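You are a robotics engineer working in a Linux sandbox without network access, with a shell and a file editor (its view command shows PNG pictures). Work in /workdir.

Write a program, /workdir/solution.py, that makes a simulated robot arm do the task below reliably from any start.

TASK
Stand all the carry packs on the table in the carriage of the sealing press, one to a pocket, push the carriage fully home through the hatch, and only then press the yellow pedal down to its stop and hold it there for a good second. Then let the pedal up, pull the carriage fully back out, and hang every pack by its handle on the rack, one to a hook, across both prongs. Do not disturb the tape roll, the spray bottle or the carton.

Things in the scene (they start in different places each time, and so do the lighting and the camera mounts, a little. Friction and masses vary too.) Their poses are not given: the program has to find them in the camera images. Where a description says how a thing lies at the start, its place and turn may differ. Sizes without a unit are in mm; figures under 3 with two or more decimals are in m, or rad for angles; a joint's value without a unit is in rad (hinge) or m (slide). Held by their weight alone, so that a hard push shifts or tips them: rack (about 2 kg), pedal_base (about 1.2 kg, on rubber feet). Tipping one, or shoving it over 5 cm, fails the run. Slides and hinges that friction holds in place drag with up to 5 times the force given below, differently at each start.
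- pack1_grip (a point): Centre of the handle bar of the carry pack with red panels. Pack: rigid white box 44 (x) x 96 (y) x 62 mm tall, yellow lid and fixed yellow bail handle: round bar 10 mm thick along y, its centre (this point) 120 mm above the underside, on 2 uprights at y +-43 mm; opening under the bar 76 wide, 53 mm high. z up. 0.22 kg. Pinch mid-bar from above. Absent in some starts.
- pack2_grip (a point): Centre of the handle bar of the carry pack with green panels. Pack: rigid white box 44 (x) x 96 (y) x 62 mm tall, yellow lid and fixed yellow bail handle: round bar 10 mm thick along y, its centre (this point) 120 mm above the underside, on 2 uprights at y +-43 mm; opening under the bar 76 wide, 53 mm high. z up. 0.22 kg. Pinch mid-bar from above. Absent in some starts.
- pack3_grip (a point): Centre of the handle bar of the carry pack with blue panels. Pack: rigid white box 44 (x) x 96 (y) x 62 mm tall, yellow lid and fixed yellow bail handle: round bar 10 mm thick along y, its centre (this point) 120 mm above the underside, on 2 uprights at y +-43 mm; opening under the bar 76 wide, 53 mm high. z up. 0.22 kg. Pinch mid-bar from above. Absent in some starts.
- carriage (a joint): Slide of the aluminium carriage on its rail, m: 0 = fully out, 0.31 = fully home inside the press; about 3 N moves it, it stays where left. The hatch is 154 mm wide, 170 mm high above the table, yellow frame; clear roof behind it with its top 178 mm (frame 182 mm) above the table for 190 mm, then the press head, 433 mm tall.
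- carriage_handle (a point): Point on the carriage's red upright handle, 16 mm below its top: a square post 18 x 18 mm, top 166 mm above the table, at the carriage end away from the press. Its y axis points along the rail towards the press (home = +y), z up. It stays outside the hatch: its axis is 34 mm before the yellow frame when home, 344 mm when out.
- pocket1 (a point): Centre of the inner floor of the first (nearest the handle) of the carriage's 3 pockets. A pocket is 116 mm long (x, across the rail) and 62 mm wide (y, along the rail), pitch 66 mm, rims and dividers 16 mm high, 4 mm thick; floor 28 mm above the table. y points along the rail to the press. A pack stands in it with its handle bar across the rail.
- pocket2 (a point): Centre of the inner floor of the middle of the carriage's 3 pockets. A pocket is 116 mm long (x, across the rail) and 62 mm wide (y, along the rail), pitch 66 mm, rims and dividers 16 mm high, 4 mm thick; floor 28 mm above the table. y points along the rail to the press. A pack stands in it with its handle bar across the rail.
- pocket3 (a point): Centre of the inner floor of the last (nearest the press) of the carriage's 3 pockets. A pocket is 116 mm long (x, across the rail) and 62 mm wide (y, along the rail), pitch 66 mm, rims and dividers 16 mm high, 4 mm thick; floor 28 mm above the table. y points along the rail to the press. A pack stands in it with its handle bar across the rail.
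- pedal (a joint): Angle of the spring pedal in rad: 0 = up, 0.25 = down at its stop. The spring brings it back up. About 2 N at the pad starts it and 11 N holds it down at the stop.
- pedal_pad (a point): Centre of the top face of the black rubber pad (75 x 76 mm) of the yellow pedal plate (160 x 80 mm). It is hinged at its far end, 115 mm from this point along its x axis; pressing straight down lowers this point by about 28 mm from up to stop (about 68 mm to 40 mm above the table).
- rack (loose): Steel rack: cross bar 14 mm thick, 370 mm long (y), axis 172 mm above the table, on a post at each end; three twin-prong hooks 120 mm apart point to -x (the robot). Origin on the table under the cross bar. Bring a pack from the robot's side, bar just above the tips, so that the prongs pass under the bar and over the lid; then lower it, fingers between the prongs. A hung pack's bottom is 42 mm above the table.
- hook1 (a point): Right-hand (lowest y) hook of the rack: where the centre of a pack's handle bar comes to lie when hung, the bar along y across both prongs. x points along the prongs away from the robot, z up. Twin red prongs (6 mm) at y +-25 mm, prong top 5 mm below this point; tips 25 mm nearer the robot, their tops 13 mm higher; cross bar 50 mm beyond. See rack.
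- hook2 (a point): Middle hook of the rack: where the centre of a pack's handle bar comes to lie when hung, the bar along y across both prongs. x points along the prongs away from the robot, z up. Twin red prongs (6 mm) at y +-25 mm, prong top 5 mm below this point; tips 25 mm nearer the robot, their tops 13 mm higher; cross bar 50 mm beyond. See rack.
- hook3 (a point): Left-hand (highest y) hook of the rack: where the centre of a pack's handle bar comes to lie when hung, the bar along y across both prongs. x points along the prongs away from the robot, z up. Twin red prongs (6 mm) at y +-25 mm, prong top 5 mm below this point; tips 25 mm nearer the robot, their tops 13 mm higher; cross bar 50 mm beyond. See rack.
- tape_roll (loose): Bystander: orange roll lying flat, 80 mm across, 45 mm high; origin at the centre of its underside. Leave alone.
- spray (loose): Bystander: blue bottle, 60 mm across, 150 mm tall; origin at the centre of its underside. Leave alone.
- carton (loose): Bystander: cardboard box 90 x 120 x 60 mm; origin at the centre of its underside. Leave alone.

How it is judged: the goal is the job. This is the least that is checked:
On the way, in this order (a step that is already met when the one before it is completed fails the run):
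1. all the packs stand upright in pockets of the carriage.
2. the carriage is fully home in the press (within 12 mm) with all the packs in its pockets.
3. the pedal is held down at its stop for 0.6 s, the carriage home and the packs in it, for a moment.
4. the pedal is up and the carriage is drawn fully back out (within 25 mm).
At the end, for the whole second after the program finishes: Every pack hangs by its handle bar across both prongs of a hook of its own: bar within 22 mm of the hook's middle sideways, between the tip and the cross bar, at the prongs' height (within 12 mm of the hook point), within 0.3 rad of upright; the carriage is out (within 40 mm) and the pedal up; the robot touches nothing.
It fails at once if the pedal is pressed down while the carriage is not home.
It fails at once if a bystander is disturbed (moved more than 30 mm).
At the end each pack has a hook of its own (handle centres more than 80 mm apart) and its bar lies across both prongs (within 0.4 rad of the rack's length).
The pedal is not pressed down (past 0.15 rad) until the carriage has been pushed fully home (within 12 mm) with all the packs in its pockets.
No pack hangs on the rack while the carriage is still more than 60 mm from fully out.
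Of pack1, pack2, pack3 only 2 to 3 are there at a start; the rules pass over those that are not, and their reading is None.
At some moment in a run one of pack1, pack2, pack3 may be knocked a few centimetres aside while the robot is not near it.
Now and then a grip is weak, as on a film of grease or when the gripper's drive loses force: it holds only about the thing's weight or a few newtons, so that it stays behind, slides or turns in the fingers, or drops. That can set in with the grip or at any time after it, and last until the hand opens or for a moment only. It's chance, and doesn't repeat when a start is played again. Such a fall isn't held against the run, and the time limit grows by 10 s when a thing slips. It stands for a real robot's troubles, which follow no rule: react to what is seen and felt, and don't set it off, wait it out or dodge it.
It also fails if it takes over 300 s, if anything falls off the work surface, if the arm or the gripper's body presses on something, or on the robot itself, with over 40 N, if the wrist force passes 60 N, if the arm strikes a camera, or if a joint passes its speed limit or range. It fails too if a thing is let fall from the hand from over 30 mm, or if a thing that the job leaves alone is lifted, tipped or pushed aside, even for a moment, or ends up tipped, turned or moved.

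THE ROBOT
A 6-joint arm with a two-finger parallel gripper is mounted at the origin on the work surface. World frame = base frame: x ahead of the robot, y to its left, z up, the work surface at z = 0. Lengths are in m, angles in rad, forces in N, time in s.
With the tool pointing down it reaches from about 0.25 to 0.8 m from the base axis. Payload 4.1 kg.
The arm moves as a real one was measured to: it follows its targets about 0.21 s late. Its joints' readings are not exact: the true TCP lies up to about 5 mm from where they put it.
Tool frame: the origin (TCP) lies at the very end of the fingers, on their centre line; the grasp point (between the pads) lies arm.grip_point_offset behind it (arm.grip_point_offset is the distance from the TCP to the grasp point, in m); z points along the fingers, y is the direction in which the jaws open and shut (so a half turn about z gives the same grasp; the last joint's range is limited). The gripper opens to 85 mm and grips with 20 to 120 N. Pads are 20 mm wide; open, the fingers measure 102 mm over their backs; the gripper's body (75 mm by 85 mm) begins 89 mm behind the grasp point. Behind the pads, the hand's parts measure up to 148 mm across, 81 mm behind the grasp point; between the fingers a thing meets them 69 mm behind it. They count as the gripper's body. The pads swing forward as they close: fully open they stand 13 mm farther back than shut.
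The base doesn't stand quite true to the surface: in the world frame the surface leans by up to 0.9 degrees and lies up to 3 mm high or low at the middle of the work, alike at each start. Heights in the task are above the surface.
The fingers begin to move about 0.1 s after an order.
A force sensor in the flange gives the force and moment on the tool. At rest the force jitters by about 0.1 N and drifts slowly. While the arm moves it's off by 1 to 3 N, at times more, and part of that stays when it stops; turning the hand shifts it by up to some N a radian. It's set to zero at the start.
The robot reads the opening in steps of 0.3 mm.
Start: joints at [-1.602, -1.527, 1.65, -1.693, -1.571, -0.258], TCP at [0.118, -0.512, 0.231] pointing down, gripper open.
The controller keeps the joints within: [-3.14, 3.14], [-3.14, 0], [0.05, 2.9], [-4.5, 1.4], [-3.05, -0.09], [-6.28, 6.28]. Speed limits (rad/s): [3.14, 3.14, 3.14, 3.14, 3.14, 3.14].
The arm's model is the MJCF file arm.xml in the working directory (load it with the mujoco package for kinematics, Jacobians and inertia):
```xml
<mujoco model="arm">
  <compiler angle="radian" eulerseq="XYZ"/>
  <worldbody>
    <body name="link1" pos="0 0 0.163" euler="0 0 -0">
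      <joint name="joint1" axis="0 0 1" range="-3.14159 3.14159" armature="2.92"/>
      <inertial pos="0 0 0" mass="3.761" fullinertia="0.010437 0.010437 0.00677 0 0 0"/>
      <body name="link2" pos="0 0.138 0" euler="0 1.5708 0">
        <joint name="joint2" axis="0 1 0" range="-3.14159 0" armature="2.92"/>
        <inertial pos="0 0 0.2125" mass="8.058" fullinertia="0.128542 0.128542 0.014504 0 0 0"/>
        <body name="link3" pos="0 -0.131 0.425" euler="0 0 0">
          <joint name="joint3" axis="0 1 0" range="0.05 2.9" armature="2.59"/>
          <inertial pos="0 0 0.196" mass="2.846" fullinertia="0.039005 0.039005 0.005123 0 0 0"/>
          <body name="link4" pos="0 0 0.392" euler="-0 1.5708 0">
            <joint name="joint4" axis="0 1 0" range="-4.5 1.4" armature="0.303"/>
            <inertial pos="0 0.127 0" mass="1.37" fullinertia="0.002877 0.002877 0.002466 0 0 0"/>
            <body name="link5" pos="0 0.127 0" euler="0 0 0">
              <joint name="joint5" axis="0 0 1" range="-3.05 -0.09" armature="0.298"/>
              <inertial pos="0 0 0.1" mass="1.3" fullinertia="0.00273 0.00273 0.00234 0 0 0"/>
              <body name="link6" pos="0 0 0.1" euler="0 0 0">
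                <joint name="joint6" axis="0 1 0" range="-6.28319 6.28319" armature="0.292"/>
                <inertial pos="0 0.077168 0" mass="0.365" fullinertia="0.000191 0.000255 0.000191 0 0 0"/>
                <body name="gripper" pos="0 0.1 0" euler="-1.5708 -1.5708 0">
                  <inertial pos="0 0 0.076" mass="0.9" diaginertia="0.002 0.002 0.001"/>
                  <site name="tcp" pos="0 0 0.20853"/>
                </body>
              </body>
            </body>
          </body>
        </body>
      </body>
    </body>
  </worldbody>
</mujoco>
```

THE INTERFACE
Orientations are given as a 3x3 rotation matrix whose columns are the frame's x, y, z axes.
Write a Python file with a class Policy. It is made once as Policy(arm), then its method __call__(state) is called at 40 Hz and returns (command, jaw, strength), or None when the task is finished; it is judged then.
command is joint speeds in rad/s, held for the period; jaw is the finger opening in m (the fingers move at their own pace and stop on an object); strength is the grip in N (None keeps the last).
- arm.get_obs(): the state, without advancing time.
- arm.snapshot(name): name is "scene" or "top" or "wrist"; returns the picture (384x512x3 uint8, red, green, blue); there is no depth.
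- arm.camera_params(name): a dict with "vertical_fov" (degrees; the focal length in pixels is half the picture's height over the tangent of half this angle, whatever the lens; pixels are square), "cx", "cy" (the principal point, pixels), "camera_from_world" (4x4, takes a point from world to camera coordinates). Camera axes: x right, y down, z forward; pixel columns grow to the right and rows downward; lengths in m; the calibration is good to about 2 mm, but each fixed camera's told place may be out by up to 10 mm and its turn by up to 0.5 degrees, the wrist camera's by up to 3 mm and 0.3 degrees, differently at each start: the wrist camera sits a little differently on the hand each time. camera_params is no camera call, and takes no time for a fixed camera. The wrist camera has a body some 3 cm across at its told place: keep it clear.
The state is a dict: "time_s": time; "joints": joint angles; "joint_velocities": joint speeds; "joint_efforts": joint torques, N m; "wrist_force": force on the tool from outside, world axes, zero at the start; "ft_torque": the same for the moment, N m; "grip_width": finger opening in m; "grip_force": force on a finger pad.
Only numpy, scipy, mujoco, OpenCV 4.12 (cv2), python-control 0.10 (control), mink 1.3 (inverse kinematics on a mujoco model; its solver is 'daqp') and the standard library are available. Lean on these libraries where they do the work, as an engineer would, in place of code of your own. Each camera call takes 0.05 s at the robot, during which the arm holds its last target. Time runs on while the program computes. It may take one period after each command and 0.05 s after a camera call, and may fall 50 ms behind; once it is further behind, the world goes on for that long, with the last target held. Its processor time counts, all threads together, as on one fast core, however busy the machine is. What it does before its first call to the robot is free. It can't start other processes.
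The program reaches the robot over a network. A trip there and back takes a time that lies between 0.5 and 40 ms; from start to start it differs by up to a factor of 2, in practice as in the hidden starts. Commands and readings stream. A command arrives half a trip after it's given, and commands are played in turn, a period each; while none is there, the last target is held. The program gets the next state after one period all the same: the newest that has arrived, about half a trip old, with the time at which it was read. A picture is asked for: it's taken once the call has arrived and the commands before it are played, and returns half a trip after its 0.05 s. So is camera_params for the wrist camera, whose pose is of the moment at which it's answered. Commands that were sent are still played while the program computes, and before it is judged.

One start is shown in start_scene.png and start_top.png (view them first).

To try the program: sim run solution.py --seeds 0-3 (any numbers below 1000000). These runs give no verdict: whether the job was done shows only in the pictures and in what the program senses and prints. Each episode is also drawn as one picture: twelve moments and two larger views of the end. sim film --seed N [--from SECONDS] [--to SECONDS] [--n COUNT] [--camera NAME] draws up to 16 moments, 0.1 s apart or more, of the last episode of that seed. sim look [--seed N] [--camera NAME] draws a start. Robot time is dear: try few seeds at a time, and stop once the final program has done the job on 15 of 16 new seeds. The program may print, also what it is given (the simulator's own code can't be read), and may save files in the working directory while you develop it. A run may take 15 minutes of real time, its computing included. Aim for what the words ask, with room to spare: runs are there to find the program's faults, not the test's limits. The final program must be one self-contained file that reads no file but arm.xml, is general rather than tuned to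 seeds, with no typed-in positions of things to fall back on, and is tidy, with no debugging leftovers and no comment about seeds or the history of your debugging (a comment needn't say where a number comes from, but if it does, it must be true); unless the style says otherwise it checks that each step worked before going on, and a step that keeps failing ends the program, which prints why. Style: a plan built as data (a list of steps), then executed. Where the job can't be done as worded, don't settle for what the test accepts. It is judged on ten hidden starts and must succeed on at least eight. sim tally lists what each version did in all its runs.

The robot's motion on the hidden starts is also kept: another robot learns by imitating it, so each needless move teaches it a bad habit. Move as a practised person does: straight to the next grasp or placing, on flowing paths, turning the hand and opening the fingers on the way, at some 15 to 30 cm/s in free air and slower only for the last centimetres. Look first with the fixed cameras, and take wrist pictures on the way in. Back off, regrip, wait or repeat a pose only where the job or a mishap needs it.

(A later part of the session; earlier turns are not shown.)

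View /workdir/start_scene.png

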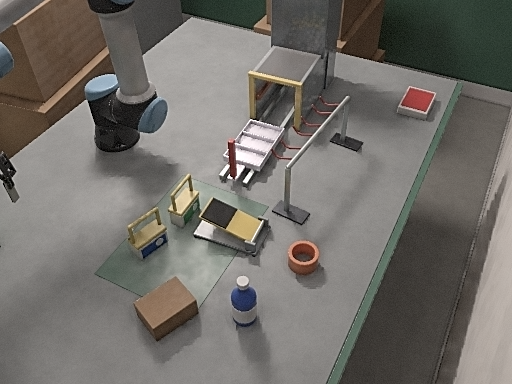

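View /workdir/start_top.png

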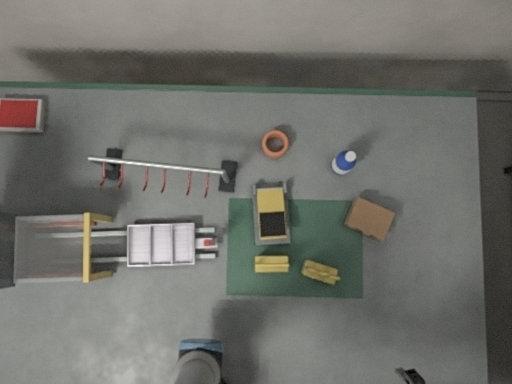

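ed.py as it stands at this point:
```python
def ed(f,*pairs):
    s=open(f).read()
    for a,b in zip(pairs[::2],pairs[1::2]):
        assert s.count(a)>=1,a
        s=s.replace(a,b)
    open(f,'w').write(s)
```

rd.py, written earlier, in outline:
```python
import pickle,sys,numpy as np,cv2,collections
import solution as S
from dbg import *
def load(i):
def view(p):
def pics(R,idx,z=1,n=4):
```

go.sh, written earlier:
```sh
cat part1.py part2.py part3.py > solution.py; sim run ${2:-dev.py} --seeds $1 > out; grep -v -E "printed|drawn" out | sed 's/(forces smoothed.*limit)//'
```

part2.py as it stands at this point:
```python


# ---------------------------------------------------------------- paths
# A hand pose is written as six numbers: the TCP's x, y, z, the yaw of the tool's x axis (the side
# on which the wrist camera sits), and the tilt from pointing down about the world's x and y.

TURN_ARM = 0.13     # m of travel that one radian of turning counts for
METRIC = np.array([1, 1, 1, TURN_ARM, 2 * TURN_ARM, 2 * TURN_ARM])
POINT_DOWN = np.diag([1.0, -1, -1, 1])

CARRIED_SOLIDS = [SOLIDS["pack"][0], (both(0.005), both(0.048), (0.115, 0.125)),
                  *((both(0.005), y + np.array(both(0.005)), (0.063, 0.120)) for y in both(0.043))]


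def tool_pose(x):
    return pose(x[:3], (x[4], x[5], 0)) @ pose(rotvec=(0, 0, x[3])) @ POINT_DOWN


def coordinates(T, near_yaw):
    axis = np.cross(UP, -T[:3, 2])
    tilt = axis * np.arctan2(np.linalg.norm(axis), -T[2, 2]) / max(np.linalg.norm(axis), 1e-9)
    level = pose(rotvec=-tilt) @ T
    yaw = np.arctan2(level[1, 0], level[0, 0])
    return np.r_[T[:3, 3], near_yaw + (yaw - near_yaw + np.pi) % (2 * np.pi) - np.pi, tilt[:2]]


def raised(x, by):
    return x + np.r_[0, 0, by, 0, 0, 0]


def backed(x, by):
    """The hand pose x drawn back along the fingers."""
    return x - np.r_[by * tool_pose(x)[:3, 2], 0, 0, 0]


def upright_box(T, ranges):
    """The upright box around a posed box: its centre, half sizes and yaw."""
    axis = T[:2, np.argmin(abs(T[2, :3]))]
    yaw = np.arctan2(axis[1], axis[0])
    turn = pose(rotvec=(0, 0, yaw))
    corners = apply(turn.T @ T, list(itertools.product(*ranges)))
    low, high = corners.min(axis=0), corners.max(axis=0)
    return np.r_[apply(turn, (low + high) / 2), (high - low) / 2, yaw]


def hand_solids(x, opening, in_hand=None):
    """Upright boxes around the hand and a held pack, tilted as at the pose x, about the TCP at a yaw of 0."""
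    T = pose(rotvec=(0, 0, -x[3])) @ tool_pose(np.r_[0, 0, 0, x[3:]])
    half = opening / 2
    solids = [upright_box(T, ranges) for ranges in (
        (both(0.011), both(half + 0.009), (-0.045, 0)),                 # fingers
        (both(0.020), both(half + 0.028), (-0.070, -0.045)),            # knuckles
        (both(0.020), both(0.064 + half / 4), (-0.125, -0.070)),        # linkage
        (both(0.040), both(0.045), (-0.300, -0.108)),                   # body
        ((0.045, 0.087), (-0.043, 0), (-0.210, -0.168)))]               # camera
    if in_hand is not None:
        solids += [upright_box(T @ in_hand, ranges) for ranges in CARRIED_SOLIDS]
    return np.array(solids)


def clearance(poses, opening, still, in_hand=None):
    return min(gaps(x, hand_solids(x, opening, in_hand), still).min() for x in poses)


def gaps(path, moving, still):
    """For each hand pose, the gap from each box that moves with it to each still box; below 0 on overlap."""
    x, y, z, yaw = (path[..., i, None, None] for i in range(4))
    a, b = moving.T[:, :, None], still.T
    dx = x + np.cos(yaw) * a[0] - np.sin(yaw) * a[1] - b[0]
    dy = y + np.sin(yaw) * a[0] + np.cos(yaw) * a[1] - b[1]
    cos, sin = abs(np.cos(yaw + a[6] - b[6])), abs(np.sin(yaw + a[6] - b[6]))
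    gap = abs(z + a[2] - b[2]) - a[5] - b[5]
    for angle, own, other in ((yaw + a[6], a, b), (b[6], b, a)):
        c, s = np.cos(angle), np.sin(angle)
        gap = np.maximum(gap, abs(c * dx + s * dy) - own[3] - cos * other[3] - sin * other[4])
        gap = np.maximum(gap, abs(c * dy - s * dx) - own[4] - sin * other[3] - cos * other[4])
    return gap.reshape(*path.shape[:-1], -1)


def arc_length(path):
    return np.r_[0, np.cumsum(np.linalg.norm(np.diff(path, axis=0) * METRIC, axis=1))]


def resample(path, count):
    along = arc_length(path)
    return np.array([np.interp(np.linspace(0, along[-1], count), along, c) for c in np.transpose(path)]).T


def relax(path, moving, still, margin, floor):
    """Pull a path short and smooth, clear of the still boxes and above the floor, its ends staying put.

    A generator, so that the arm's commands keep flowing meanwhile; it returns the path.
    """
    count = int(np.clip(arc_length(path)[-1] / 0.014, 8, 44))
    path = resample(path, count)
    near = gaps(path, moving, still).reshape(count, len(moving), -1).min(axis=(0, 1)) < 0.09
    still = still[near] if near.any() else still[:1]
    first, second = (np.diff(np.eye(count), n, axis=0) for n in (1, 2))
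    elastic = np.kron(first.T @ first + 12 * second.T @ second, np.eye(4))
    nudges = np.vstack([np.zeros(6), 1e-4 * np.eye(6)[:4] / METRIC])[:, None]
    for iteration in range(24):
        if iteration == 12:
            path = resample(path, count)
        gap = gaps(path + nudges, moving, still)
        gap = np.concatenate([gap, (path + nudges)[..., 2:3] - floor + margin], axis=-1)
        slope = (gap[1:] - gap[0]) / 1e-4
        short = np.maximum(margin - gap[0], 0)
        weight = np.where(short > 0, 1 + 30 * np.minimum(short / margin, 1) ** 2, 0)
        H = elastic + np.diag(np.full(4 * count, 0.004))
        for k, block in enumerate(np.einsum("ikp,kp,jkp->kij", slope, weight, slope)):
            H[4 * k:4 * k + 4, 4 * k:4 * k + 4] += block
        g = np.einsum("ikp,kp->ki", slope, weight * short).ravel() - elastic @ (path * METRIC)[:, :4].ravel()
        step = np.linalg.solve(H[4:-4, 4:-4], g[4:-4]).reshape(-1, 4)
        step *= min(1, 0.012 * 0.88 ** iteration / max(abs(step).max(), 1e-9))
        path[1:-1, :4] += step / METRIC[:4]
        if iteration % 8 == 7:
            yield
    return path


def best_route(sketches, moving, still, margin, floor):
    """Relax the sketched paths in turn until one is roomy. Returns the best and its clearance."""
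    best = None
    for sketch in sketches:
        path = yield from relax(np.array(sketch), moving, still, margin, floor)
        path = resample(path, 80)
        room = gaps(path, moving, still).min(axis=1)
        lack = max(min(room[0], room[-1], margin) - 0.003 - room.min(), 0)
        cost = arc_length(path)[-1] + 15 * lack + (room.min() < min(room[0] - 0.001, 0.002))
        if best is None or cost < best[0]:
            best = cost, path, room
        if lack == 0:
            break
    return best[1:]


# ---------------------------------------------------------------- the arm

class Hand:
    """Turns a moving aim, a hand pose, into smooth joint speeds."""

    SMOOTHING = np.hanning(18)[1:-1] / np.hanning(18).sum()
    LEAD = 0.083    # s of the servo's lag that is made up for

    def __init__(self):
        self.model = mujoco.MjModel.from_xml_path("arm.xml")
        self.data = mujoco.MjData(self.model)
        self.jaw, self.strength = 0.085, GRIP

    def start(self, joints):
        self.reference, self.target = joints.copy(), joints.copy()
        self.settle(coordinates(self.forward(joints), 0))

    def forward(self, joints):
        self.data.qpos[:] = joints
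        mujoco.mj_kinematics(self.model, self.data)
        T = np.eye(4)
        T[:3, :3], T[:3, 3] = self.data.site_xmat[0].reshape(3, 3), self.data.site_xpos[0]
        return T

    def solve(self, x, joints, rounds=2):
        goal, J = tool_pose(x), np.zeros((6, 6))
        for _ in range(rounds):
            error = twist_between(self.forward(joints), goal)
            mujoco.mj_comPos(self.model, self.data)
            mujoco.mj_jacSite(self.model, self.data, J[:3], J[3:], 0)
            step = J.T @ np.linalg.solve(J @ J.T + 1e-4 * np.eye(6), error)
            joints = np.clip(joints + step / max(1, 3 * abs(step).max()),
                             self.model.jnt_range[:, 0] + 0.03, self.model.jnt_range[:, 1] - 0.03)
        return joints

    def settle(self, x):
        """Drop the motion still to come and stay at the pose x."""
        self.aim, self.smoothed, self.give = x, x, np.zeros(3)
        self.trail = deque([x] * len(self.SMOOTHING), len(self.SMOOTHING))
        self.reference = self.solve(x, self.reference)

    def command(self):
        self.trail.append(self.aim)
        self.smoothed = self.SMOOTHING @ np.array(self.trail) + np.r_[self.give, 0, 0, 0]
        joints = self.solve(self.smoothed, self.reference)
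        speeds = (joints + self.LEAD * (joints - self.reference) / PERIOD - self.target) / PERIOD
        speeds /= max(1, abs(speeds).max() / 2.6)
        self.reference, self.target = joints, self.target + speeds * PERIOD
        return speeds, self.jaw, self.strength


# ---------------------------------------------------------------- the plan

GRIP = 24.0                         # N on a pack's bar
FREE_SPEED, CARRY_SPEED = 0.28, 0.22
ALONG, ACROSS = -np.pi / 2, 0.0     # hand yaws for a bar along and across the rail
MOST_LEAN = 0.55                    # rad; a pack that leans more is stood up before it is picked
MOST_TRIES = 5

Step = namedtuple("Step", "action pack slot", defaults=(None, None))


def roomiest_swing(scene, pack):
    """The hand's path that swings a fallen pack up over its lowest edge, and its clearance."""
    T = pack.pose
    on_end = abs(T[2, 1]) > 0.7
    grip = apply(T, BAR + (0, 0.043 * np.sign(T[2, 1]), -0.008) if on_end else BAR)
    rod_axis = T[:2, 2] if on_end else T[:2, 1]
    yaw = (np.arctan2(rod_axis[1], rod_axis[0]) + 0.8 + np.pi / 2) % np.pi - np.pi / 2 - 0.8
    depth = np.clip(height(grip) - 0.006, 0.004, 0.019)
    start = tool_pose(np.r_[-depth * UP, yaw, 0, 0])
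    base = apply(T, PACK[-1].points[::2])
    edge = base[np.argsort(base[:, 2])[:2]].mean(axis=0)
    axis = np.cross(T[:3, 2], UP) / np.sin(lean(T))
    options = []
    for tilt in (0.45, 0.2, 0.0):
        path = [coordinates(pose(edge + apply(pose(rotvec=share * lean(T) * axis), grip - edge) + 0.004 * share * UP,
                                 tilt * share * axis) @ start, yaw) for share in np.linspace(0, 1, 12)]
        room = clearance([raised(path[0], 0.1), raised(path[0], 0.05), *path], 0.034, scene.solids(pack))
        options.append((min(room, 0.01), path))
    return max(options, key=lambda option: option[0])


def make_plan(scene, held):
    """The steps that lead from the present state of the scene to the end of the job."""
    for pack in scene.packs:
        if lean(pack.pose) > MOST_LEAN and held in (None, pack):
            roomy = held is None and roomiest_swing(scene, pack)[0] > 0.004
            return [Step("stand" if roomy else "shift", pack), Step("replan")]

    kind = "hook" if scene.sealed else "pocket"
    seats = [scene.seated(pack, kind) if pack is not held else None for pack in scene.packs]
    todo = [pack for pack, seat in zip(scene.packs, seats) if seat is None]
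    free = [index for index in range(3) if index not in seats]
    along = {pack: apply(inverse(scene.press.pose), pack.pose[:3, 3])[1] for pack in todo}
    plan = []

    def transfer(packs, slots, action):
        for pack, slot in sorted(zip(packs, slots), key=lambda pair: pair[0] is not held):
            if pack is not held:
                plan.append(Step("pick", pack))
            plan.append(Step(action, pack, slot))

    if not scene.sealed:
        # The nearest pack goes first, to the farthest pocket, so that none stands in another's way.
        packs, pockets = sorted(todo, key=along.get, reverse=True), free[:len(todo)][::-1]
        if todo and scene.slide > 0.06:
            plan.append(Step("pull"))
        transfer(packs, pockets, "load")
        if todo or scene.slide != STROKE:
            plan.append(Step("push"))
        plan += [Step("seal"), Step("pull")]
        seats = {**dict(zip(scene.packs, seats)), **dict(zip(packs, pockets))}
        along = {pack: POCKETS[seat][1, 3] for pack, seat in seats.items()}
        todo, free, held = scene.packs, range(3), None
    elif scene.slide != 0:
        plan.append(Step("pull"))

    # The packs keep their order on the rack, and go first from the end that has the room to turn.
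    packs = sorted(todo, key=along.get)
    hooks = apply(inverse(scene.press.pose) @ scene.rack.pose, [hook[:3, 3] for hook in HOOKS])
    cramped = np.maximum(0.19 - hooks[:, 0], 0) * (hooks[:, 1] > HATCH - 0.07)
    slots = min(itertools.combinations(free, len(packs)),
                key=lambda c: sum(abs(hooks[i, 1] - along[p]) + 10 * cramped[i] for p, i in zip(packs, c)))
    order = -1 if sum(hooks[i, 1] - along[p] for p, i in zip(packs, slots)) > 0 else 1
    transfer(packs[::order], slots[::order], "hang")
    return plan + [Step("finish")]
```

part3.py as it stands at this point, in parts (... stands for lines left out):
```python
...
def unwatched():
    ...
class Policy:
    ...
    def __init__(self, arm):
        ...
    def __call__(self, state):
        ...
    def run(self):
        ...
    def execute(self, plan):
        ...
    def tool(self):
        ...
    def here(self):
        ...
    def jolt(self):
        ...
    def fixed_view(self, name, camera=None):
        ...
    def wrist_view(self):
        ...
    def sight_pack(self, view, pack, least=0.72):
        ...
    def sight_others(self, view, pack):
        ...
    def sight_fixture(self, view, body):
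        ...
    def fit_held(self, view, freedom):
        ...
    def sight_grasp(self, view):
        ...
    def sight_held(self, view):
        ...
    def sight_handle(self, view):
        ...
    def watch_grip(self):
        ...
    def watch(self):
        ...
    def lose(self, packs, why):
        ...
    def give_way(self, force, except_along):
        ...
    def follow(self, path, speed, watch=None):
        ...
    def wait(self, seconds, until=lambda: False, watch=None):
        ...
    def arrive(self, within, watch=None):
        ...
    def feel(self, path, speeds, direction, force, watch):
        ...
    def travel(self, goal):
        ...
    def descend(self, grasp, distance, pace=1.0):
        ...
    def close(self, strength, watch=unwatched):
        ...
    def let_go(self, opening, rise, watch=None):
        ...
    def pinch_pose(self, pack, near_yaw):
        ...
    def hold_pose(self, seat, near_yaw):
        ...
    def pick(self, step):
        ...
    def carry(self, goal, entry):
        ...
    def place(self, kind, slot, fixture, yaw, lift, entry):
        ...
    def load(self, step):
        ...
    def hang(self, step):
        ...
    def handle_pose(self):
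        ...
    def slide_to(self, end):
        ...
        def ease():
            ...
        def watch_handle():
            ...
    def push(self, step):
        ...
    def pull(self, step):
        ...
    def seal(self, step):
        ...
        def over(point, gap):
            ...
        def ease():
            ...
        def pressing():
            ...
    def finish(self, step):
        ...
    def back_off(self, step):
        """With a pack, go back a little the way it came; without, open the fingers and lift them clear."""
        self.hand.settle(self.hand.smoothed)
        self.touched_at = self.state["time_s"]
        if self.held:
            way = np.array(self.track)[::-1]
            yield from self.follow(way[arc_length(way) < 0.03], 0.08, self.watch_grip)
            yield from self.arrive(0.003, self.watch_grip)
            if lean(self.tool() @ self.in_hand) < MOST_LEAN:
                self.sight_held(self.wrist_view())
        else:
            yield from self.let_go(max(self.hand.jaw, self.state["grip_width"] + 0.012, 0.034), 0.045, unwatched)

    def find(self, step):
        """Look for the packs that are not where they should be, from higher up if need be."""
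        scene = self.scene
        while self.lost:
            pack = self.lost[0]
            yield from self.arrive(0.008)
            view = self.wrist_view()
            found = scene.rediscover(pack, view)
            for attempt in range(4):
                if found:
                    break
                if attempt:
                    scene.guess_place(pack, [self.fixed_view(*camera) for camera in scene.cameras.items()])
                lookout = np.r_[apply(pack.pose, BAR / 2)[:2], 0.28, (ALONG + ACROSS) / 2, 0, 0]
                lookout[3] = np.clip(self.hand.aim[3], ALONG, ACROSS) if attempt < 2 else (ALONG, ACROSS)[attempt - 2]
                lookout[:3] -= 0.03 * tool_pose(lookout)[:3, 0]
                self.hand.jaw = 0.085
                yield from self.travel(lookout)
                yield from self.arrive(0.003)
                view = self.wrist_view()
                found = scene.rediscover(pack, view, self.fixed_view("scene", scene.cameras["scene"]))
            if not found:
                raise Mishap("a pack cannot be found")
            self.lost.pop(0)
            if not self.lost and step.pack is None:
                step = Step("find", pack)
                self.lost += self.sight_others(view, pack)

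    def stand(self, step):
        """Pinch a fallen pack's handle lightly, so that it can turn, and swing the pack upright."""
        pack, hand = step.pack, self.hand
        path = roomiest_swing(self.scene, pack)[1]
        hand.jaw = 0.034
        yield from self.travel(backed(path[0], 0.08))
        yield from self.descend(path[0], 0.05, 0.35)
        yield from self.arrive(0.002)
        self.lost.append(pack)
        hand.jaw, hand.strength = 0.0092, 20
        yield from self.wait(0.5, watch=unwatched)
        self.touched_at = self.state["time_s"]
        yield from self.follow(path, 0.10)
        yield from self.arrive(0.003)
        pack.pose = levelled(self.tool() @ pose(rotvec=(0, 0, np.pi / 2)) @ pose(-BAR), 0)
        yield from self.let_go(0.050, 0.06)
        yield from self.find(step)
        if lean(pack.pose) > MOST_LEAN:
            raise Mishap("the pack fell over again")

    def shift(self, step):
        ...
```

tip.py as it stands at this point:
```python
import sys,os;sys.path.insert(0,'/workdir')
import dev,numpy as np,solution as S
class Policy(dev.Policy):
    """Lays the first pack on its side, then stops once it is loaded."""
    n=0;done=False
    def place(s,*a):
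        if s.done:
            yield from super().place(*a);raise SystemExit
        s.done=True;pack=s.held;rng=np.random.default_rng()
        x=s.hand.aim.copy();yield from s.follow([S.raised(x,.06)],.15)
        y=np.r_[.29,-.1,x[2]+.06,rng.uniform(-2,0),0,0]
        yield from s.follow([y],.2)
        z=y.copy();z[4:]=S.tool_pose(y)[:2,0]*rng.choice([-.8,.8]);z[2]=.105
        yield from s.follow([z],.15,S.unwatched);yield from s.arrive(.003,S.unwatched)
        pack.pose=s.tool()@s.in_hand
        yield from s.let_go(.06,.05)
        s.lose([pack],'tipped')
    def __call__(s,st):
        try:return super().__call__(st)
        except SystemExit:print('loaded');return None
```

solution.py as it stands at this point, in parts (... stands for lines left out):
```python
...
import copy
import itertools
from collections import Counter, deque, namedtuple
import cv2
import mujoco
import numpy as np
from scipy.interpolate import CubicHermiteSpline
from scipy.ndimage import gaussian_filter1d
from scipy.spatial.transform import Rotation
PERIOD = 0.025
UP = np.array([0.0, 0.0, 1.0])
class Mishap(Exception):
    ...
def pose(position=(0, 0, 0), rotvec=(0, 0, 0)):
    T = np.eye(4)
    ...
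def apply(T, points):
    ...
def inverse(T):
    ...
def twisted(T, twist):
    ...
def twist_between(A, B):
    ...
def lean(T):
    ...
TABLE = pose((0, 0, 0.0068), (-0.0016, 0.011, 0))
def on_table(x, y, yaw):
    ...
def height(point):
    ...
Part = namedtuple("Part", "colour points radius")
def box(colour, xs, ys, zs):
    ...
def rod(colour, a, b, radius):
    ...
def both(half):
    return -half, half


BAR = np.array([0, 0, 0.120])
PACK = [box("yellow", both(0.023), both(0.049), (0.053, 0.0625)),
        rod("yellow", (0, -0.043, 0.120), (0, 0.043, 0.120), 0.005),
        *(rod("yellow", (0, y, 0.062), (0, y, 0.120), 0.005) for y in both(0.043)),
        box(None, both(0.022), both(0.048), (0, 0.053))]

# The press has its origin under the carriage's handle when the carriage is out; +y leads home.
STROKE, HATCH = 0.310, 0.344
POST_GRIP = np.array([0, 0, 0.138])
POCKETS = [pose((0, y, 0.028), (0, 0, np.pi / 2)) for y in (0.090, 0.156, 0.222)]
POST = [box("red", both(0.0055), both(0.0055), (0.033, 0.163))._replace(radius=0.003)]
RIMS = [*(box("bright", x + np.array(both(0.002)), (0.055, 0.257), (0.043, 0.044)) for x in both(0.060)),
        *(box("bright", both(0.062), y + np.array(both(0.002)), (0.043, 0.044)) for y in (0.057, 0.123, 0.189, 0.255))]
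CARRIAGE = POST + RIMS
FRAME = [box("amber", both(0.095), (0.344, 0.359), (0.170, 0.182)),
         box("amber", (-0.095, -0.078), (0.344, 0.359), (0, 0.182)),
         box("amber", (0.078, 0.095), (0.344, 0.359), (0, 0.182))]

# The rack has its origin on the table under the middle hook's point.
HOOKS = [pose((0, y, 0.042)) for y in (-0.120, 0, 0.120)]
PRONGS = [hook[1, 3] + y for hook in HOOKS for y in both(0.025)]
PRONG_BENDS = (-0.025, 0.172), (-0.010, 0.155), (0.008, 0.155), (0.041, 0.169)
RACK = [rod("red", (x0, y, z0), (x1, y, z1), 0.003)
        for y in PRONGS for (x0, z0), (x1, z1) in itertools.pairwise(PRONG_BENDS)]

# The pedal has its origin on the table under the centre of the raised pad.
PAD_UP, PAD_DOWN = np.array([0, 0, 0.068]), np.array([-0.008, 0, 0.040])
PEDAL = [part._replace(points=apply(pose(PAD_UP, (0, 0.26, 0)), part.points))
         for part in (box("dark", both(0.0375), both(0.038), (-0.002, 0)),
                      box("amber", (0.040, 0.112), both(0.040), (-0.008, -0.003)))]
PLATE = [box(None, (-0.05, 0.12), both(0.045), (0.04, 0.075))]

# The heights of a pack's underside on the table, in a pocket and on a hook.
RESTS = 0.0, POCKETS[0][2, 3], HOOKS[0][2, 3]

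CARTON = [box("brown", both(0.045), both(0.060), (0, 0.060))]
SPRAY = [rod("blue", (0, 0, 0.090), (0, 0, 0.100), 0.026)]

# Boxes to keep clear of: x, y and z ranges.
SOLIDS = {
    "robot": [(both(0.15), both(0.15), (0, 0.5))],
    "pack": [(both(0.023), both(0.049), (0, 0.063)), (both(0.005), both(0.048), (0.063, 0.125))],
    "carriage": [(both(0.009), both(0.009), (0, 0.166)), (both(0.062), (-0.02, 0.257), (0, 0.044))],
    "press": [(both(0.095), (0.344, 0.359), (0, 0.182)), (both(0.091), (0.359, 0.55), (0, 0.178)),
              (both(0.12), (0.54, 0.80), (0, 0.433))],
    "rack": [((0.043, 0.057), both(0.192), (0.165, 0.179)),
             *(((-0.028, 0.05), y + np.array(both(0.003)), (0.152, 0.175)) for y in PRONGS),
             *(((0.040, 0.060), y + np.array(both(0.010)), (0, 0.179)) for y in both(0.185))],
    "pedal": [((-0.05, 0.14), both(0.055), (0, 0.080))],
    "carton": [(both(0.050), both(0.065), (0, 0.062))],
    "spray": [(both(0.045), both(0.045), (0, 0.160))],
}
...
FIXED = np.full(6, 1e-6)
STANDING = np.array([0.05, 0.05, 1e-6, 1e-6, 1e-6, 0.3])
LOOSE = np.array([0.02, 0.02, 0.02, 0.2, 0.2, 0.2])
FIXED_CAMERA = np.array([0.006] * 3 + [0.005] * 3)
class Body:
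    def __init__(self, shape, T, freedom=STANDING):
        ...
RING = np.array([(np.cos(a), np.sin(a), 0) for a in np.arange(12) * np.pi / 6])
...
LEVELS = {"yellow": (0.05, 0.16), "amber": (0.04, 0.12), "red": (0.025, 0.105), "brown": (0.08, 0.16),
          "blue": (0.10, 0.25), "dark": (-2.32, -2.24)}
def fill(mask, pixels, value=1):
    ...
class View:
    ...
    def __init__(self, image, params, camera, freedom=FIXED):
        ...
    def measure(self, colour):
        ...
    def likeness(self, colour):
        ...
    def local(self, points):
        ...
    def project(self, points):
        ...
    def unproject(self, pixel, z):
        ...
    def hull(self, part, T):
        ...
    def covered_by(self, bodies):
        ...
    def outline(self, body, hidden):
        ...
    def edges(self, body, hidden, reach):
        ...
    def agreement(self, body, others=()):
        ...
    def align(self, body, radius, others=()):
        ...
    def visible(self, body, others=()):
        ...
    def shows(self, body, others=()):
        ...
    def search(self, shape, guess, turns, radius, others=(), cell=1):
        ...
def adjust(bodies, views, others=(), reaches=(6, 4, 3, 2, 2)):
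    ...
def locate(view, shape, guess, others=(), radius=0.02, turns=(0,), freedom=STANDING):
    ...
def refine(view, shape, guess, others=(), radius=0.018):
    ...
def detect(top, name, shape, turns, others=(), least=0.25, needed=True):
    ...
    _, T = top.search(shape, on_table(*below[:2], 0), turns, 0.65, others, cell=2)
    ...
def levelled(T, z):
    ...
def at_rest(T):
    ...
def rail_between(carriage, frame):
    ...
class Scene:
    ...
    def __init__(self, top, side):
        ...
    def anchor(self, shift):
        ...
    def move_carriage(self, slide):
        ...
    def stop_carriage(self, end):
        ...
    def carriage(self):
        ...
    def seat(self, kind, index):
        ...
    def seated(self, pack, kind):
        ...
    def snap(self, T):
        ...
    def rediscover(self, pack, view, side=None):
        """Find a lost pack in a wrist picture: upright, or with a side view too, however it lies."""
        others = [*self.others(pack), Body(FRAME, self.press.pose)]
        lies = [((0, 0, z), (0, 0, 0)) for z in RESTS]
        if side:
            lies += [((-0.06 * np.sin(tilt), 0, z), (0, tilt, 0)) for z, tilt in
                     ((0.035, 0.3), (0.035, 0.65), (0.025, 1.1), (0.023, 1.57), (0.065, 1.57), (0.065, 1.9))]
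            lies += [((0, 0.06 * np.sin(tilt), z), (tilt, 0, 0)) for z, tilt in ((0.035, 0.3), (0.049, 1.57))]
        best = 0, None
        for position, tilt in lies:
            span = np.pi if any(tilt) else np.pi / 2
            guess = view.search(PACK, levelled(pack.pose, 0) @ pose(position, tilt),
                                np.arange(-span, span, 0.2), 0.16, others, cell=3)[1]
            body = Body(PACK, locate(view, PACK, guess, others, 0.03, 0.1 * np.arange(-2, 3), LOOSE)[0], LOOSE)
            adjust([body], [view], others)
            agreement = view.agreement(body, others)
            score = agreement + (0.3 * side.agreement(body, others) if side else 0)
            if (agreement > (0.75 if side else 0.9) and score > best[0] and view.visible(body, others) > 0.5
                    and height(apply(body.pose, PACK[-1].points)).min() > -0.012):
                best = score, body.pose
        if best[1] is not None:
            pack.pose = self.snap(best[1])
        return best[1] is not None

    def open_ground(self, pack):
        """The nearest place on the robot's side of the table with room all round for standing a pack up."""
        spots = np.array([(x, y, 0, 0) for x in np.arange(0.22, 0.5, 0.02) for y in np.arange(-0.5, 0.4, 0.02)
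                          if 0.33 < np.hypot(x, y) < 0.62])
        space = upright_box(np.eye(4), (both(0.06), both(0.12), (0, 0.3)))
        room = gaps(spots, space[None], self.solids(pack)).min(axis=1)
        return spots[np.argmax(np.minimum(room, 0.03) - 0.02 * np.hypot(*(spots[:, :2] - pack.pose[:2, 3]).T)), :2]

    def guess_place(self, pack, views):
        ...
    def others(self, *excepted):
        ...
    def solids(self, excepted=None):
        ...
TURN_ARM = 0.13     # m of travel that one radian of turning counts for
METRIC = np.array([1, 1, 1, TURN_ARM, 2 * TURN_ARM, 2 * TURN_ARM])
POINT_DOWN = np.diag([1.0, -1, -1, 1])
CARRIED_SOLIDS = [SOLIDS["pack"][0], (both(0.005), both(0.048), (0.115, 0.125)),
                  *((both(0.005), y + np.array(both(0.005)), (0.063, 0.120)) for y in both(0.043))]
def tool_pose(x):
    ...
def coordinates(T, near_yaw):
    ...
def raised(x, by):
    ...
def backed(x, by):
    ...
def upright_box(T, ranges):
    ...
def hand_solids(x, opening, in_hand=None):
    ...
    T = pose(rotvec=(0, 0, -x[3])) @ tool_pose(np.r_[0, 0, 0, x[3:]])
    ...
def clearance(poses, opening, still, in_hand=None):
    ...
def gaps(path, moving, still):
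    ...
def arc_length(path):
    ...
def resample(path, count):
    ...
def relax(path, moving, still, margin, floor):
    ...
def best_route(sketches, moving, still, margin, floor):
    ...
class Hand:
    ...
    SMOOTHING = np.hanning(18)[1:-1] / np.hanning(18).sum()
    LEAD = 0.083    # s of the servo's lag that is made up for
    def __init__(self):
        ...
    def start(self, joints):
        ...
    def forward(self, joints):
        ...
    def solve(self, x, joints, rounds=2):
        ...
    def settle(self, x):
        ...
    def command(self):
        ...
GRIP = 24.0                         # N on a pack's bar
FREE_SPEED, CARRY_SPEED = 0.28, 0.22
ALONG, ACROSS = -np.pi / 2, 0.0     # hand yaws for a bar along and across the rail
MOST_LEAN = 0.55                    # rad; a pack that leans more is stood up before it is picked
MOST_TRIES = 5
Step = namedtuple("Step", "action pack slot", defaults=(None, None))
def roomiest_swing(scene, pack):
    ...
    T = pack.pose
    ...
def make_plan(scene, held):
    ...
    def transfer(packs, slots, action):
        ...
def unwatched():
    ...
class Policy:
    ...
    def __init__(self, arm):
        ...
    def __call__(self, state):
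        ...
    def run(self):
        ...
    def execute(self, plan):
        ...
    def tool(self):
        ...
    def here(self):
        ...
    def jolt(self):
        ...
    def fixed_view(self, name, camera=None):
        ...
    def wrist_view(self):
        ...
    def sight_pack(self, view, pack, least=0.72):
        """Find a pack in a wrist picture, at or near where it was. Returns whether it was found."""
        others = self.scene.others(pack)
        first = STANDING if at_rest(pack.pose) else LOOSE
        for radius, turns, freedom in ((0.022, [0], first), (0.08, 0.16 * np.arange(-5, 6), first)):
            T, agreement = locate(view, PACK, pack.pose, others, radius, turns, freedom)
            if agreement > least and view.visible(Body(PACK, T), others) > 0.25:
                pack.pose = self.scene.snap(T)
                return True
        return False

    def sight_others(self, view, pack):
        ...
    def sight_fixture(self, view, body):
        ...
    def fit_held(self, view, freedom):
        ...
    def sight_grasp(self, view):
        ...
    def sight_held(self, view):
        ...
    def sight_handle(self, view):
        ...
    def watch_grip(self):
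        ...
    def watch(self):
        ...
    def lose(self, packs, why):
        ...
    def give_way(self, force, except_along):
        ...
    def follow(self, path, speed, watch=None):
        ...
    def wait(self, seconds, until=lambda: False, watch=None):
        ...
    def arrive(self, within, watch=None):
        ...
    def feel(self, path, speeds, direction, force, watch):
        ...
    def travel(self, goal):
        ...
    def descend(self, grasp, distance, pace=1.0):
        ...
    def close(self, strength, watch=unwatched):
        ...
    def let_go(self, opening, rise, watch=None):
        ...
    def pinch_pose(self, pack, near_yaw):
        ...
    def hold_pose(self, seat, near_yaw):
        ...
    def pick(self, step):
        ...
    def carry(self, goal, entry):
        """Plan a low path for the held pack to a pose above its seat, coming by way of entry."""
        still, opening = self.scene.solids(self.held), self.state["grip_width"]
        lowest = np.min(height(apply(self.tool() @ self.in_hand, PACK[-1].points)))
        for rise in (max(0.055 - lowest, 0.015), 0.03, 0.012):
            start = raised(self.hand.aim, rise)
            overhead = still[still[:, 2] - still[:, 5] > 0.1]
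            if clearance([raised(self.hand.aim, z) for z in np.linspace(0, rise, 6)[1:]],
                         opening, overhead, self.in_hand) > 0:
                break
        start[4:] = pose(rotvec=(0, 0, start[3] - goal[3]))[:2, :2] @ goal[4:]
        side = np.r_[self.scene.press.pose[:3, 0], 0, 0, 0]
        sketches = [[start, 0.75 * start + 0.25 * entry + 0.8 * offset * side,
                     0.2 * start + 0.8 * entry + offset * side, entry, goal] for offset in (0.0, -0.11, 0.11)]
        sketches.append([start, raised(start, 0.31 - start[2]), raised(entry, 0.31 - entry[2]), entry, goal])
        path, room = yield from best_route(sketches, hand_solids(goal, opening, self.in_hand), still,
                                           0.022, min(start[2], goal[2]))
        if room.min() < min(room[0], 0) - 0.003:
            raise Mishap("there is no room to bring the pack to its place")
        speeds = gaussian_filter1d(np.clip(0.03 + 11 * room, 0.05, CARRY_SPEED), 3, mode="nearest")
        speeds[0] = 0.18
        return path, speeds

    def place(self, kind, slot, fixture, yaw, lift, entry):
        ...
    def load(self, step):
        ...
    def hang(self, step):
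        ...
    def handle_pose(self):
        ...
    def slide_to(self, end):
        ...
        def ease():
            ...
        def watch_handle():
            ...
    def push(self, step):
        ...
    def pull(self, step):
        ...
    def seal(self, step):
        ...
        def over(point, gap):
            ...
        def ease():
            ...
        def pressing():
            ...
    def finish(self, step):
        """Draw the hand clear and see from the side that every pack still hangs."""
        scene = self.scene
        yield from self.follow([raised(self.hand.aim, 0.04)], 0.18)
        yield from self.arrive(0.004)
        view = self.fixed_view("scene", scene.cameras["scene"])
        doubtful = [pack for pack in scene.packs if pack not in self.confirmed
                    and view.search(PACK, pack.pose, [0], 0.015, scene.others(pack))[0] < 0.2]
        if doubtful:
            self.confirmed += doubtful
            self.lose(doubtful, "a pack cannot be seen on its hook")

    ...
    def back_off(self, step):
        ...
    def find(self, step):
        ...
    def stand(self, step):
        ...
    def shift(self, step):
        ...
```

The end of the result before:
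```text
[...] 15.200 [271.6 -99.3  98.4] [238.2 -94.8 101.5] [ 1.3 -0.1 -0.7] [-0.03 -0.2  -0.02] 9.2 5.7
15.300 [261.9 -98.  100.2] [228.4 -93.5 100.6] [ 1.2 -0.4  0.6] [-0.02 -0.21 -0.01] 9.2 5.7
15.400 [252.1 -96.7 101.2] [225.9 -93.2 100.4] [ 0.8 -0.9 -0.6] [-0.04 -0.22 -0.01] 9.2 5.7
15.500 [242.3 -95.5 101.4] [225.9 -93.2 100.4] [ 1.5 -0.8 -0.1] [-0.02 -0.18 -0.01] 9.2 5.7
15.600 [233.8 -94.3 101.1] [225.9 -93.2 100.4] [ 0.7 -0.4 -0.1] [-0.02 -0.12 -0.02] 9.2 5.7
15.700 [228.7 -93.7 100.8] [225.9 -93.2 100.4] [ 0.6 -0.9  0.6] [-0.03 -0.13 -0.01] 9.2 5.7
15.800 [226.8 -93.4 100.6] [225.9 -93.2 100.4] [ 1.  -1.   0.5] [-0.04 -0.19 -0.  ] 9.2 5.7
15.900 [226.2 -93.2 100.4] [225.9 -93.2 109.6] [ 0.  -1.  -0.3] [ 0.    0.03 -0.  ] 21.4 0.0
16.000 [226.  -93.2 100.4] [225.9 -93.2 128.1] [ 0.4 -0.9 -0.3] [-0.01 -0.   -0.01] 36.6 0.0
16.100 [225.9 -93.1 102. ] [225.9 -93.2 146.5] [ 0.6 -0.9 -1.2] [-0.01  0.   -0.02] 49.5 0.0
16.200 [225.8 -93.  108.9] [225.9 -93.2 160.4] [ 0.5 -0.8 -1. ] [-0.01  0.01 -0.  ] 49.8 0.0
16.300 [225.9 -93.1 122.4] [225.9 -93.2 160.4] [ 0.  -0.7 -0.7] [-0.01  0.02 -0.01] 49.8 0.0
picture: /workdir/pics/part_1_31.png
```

```bash
cd /workdir && cat t6.py; cat > e.py <<'E'
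from ed import ed
s=open('part1.py').read()
a=s.index("        others = [*self.others(pack), Body(FRAME, self.press.pose)]");b=s.index("    def open_ground")
s=s[:a]+'''        others = [*self.others(pack), Body(FRAME, self.press.pose)]
        best = 0, None
        for lie in UPRIGHT + (FLAT + PROPPED if side else []):
            span = np.pi if lean(lie) else np.pi / 2
            guess = view.search(PACK, levelled(pack.pose, 0) @ lie, np.arange(-span, span, 0.2), 0.16, others, 3)[1]
            for freedom in (STANDING, LOOSE):
                body = Body(PACK, locate(view, PACK, guess, others, 0.03, 0.1 * np.arange(-2, 3), freedom)[0], freedom)
                adjust([body], [view], others)
                agreement, lowest = view.agreement(body, others), height(apply(body.pose, PACK[-1].points))
                supported = (np.sort(abs(lowest))[3] < 0.003
                             or any(self.seated(body, kind) is not None for kind in ("pocket", "hook")))
                score = agreement + 0.12 * supported + (0.3 * side.agreement(body, others) if side else 0)
                if (agreement > (0.75 if side else 0.9) and score > best[0] and lowest.min() > -0.012
                        and view.visible(body, others) > 0.5):
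                    best = score, body.pose
        if best[1] is not None:
            pack.pose = self.snap(best[1])
        return best[1] is not None

'''+s[b:]
s=s.replace('''RESTS = 0.0, POCKETS[0][2, 3], HOOKS[0][2, 3]
''','''RESTS = 0.0, POCKETS[0][2, 3], HOOKS[0][2, 3]

# The ways a pack may come to lie, as starting points for a search.
UPRIGHT = [pose((0, 0, z)) for z in RESTS]
FLAT = [pose((-0.06, 0, 0.023), (0, np.pi / 2, 0)), pose((0, 0.06, 0.049), (np.pi / 2, 0, 0))]
PROPPED = [pose((0, 0.018, 0.035), (0.3, 0, 0)),
           *(pose((-0.06 * np.sin(tilt), 0, z), (0, tilt, 0))
             for z, tilt in ((0.035, 0.3), (0.035, 0.65), (0.025, 1.1), (0.065, 1.57), (0.065, 1.9)))]
''').replace('"robot": [(both(0.15), both(0.15), (0, 0.5))]','"robot": [(both(0.10), both(0.10), (0, 0.10)), (both(0.13), both(0.13), (0.10, 0.5))]')
open('part1.py','w').write(s)
ed('part3.py',"scene.others(pack))[0] < 0.2]","scene.others(pack))[0] < 0.06]",
"min(room[0], 0) - 0.003","min(room[0], 0) - 0.007",
'''        first = STANDING if at_rest(pack.pose) else LOOSE
        for radius, turns, freedom in ((0.022, [0], first), (0.08, 0.16 * np.arange(-5, 6), first)):''',
'''        freedom = STANDING if at_rest(pack.pose) else LOOSE
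        for radius, turns in ((0.022, [0]), (0.08, 0.16 * np.arange(-5, 6))):''')
E
python e.py; cat part?.py > solution.py
```

```text
from rd import *
import time
sc=pickle.load(open('scenes.pkl','rb'))
for rid,k,wi,si in(('5211','s18',5,None),('5211','s18',10,11),('5210','s20',5,6),('5217','s22',6,7),('5217','s22',10,11)):
    R=load(rid);s=sc[k];s.packs=s.packs[:1];p=s.packs[0];v=view(R['pic'][wi]);p.pose=S.on_table(*v.unproject(v.centre,0.05)[:2],1.57);t=time.time()
    r=s.rediscover(p,v,view(R['pic'][si]) if si else None);print(rid,wi,r,S.lean(p.pose).round(2),show(p.pose),time.time()-t)
```

```bash
cd /workdir && cat > t6.py <<'E'
from rd import *
import time
sc=pickle.load(open('scenes.pkl','rb'))
ims=[]
for rid,k,wi,si in(('5211','s18',5,None),('5211','s18',10,11),('5210','s20',5,6),('5217','s22',6,7),('5217','s22',10,11),('12739','s30',5,6),('12739','s30',8,9),('12740','s31',5,6),('12740','s31',8,9)):
    R=load(rid);s=sc[k];s.packs=s.packs[:1];p=s.packs[0];v=view(R['pic'][wi]);p.pose=S.on_table(*v.unproject(v.centre,0.05)[:2],1.57);t=time.time()
    r=s.rediscover(p,v,view(R['pic'][si]) if si else None);print(rid,wi,r,S.lean(p.pose).round(2),show(p.pose),p.pose[:3,2],time.time()-t)
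    ims.append(draw(v,[p],1))
cv2.imwrite('m.png',grid(ims,3))
E
python t6.py
```

View /workdir/m.png

```text
5211 5 True 0.01 [0.4112 0.252  0.0299 0.0068 0.0101 1.4692] [0.011  0.0016 0.9999] 0.12871313095092773
5211 10 True 0.01 [0.4127 0.253  0.0299 0.0067 0.0101 1.4594] [0.011  0.0016 0.9999] 0.47086238861083984
5210 5 True 1.81 [ 0.4958  0.2343  0.0638 -1.3161  1.4219  1.036 ] [ 0.0763  0.9694 -0.2335] 0.46492743492126465
5217 6 True 0.3 [ 0.432   0.1518  0.0419  0.1093  0.3538 -2.2581] [ 0.0384 -0.2889  0.9566] 0.46759748458862305
5217 10 True 0.29 [ 0.4317  0.1512  0.0424  0.2861 -0.0775  0.8614] [ 0.0477 -0.2792  0.959 ] 0.46929216384887695
12739 5 True 1.54 [ 0.3369 -0.0901  0.0241  1.9824  0.3865 -2.0401] [-0.9276 -0.3726  0.0281] 0.459247350692749
12739 8 True 1.57 [ 0.3378 -0.0905  0.0409  1.9753  0.2178 -1.9128] [-0.9277 -0.3734 -0.0005] 0.46353840827941895
12740 5 True 1.58 [ 0.245  -0.0954  0.0273  0.1025  1.579  -0.1068] [ 0.9911 -0.1327 -0.0106] 0.4531111717224121
12740 8 True 1.58 [ 0.1618 -0.0823  0.0281  0.1095  1.5787 -0.1138] [ 0.9899 -0.1415 -0.0106] 0.44954705238342285
```

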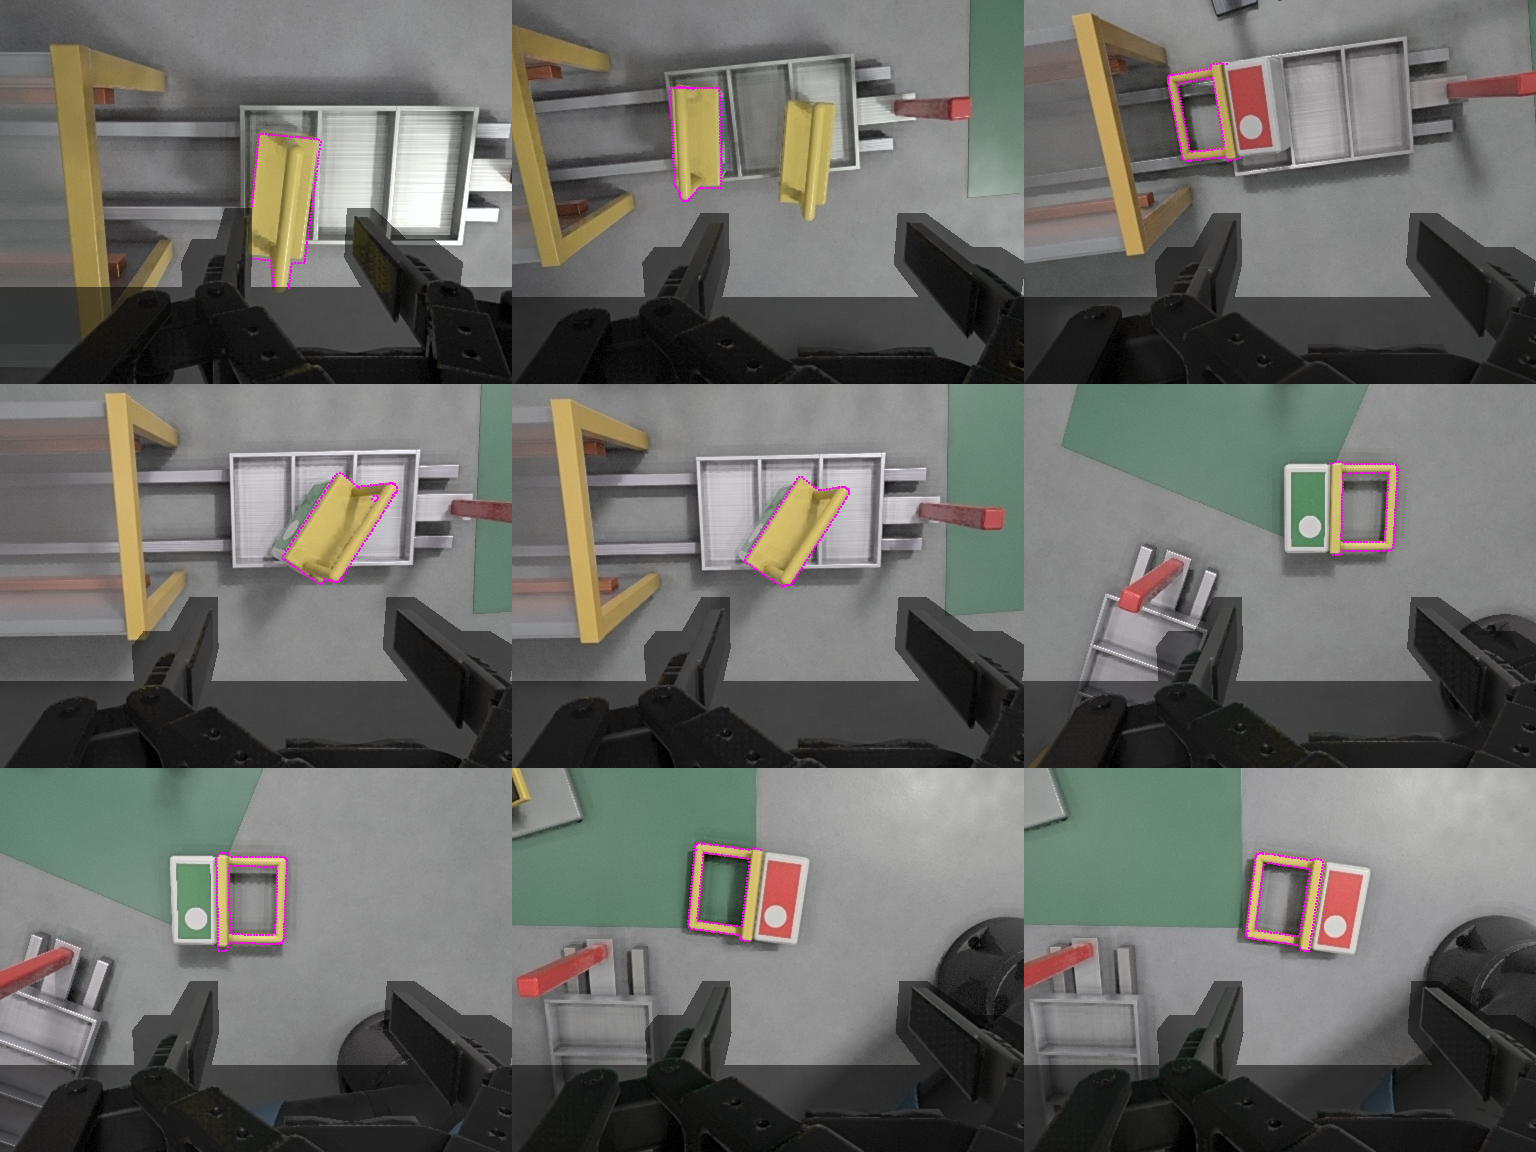

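```bash
cd /workdir && cat > e.py <<'E'
from ed import ed
ed('part1.py',"0.12 * supported","0.2 * supported")
ed('part2.py',"+ 0.004 * share * UP","+ 0.016 * share * UP",'"""The hand\'s path that swings a fallen pack up over its lowest edge, and its clearance."""','"""The hand\'s path that swings a fallen pack up over its lowest edge until it hangs free, and its clearance."""')
ed('part3.py','''        yield from self.arrive(0.003)
        pack.pose = levelled(self.tool() @ pose(rotvec''','''        yield from self.arrive(0.003)
        yield from self.feel([raised(path[-1], -0.020)], 0.02, -UP, 2.0, unwatched)
        pack.pose = levelled(self.tool() @ pose(rotvec''',
'''            yield from self.let_go(max(self.hand.jaw, self.state["grip_width"] + 0.012, 0.034), 0.045, unwatched)''',
'''            yield from self.let_go(max(self.hand.jaw, self.state["grip_width"] + 0.012, 0.034),
                                   np.clip(0.24 - self.hand.aim[2], 0, 0.045), unwatched)''')
ed('tip.py',".29,-.1,","rng.uniform(.3,.36),rng.uniform(-.2,-.1),","if s.done:","if s.done and 1:")
E
python e.py; cat > tip2.py <<'E'
import sys;sys.path.insert(0,'/workdir')
import tip,solution as S
o=S.roomiest_swing;n=[0]
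def r(*a):
    n[0]+=1;x=o(*a);return (0,x[1]) if n[0]==1 else x
S.roomiest_swing=r
class Policy(tip.Policy):pass
E
sh go.sh 30-32 tip2.py
```

```text
seed 30: ran (39.55 s, 2.12 s of it while the program computed)
  peaks : {'wrist_N': 39.88, 'joint_speed': 0.47}
    id 455
    7.4 s: load: tipped.
    8.6 s: find: the hand met something.
    32.9 s: load: the pocket cannot be made out.
    34.7 s: load: the pocket cannot be made out.
    36.5 s: load: the pocket cannot be made out.
    38.2 s: load: the pocket cannot be made out.
    Stopped: load failed 5 times, at last because the pocket cannot be made out.
seed 31: ran (35.02 s, 2.02 s of it while the program computed)
  peaks : {'wrist_N': 27.21, 'joint_speed': 0.49}
    id 456
    7.5 s: load: tipped.
    loaded
seed 32: ran (31.61 s, 1.96 s of it while the program computed)
  peaks : {'wrist_N': 20.23, 'joint_speed': 0.42}
    id 457
    7.3 s: load: tipped.
    14.3 s: shift: the fingers missed the fallen pack.
    loaded
3 run
```

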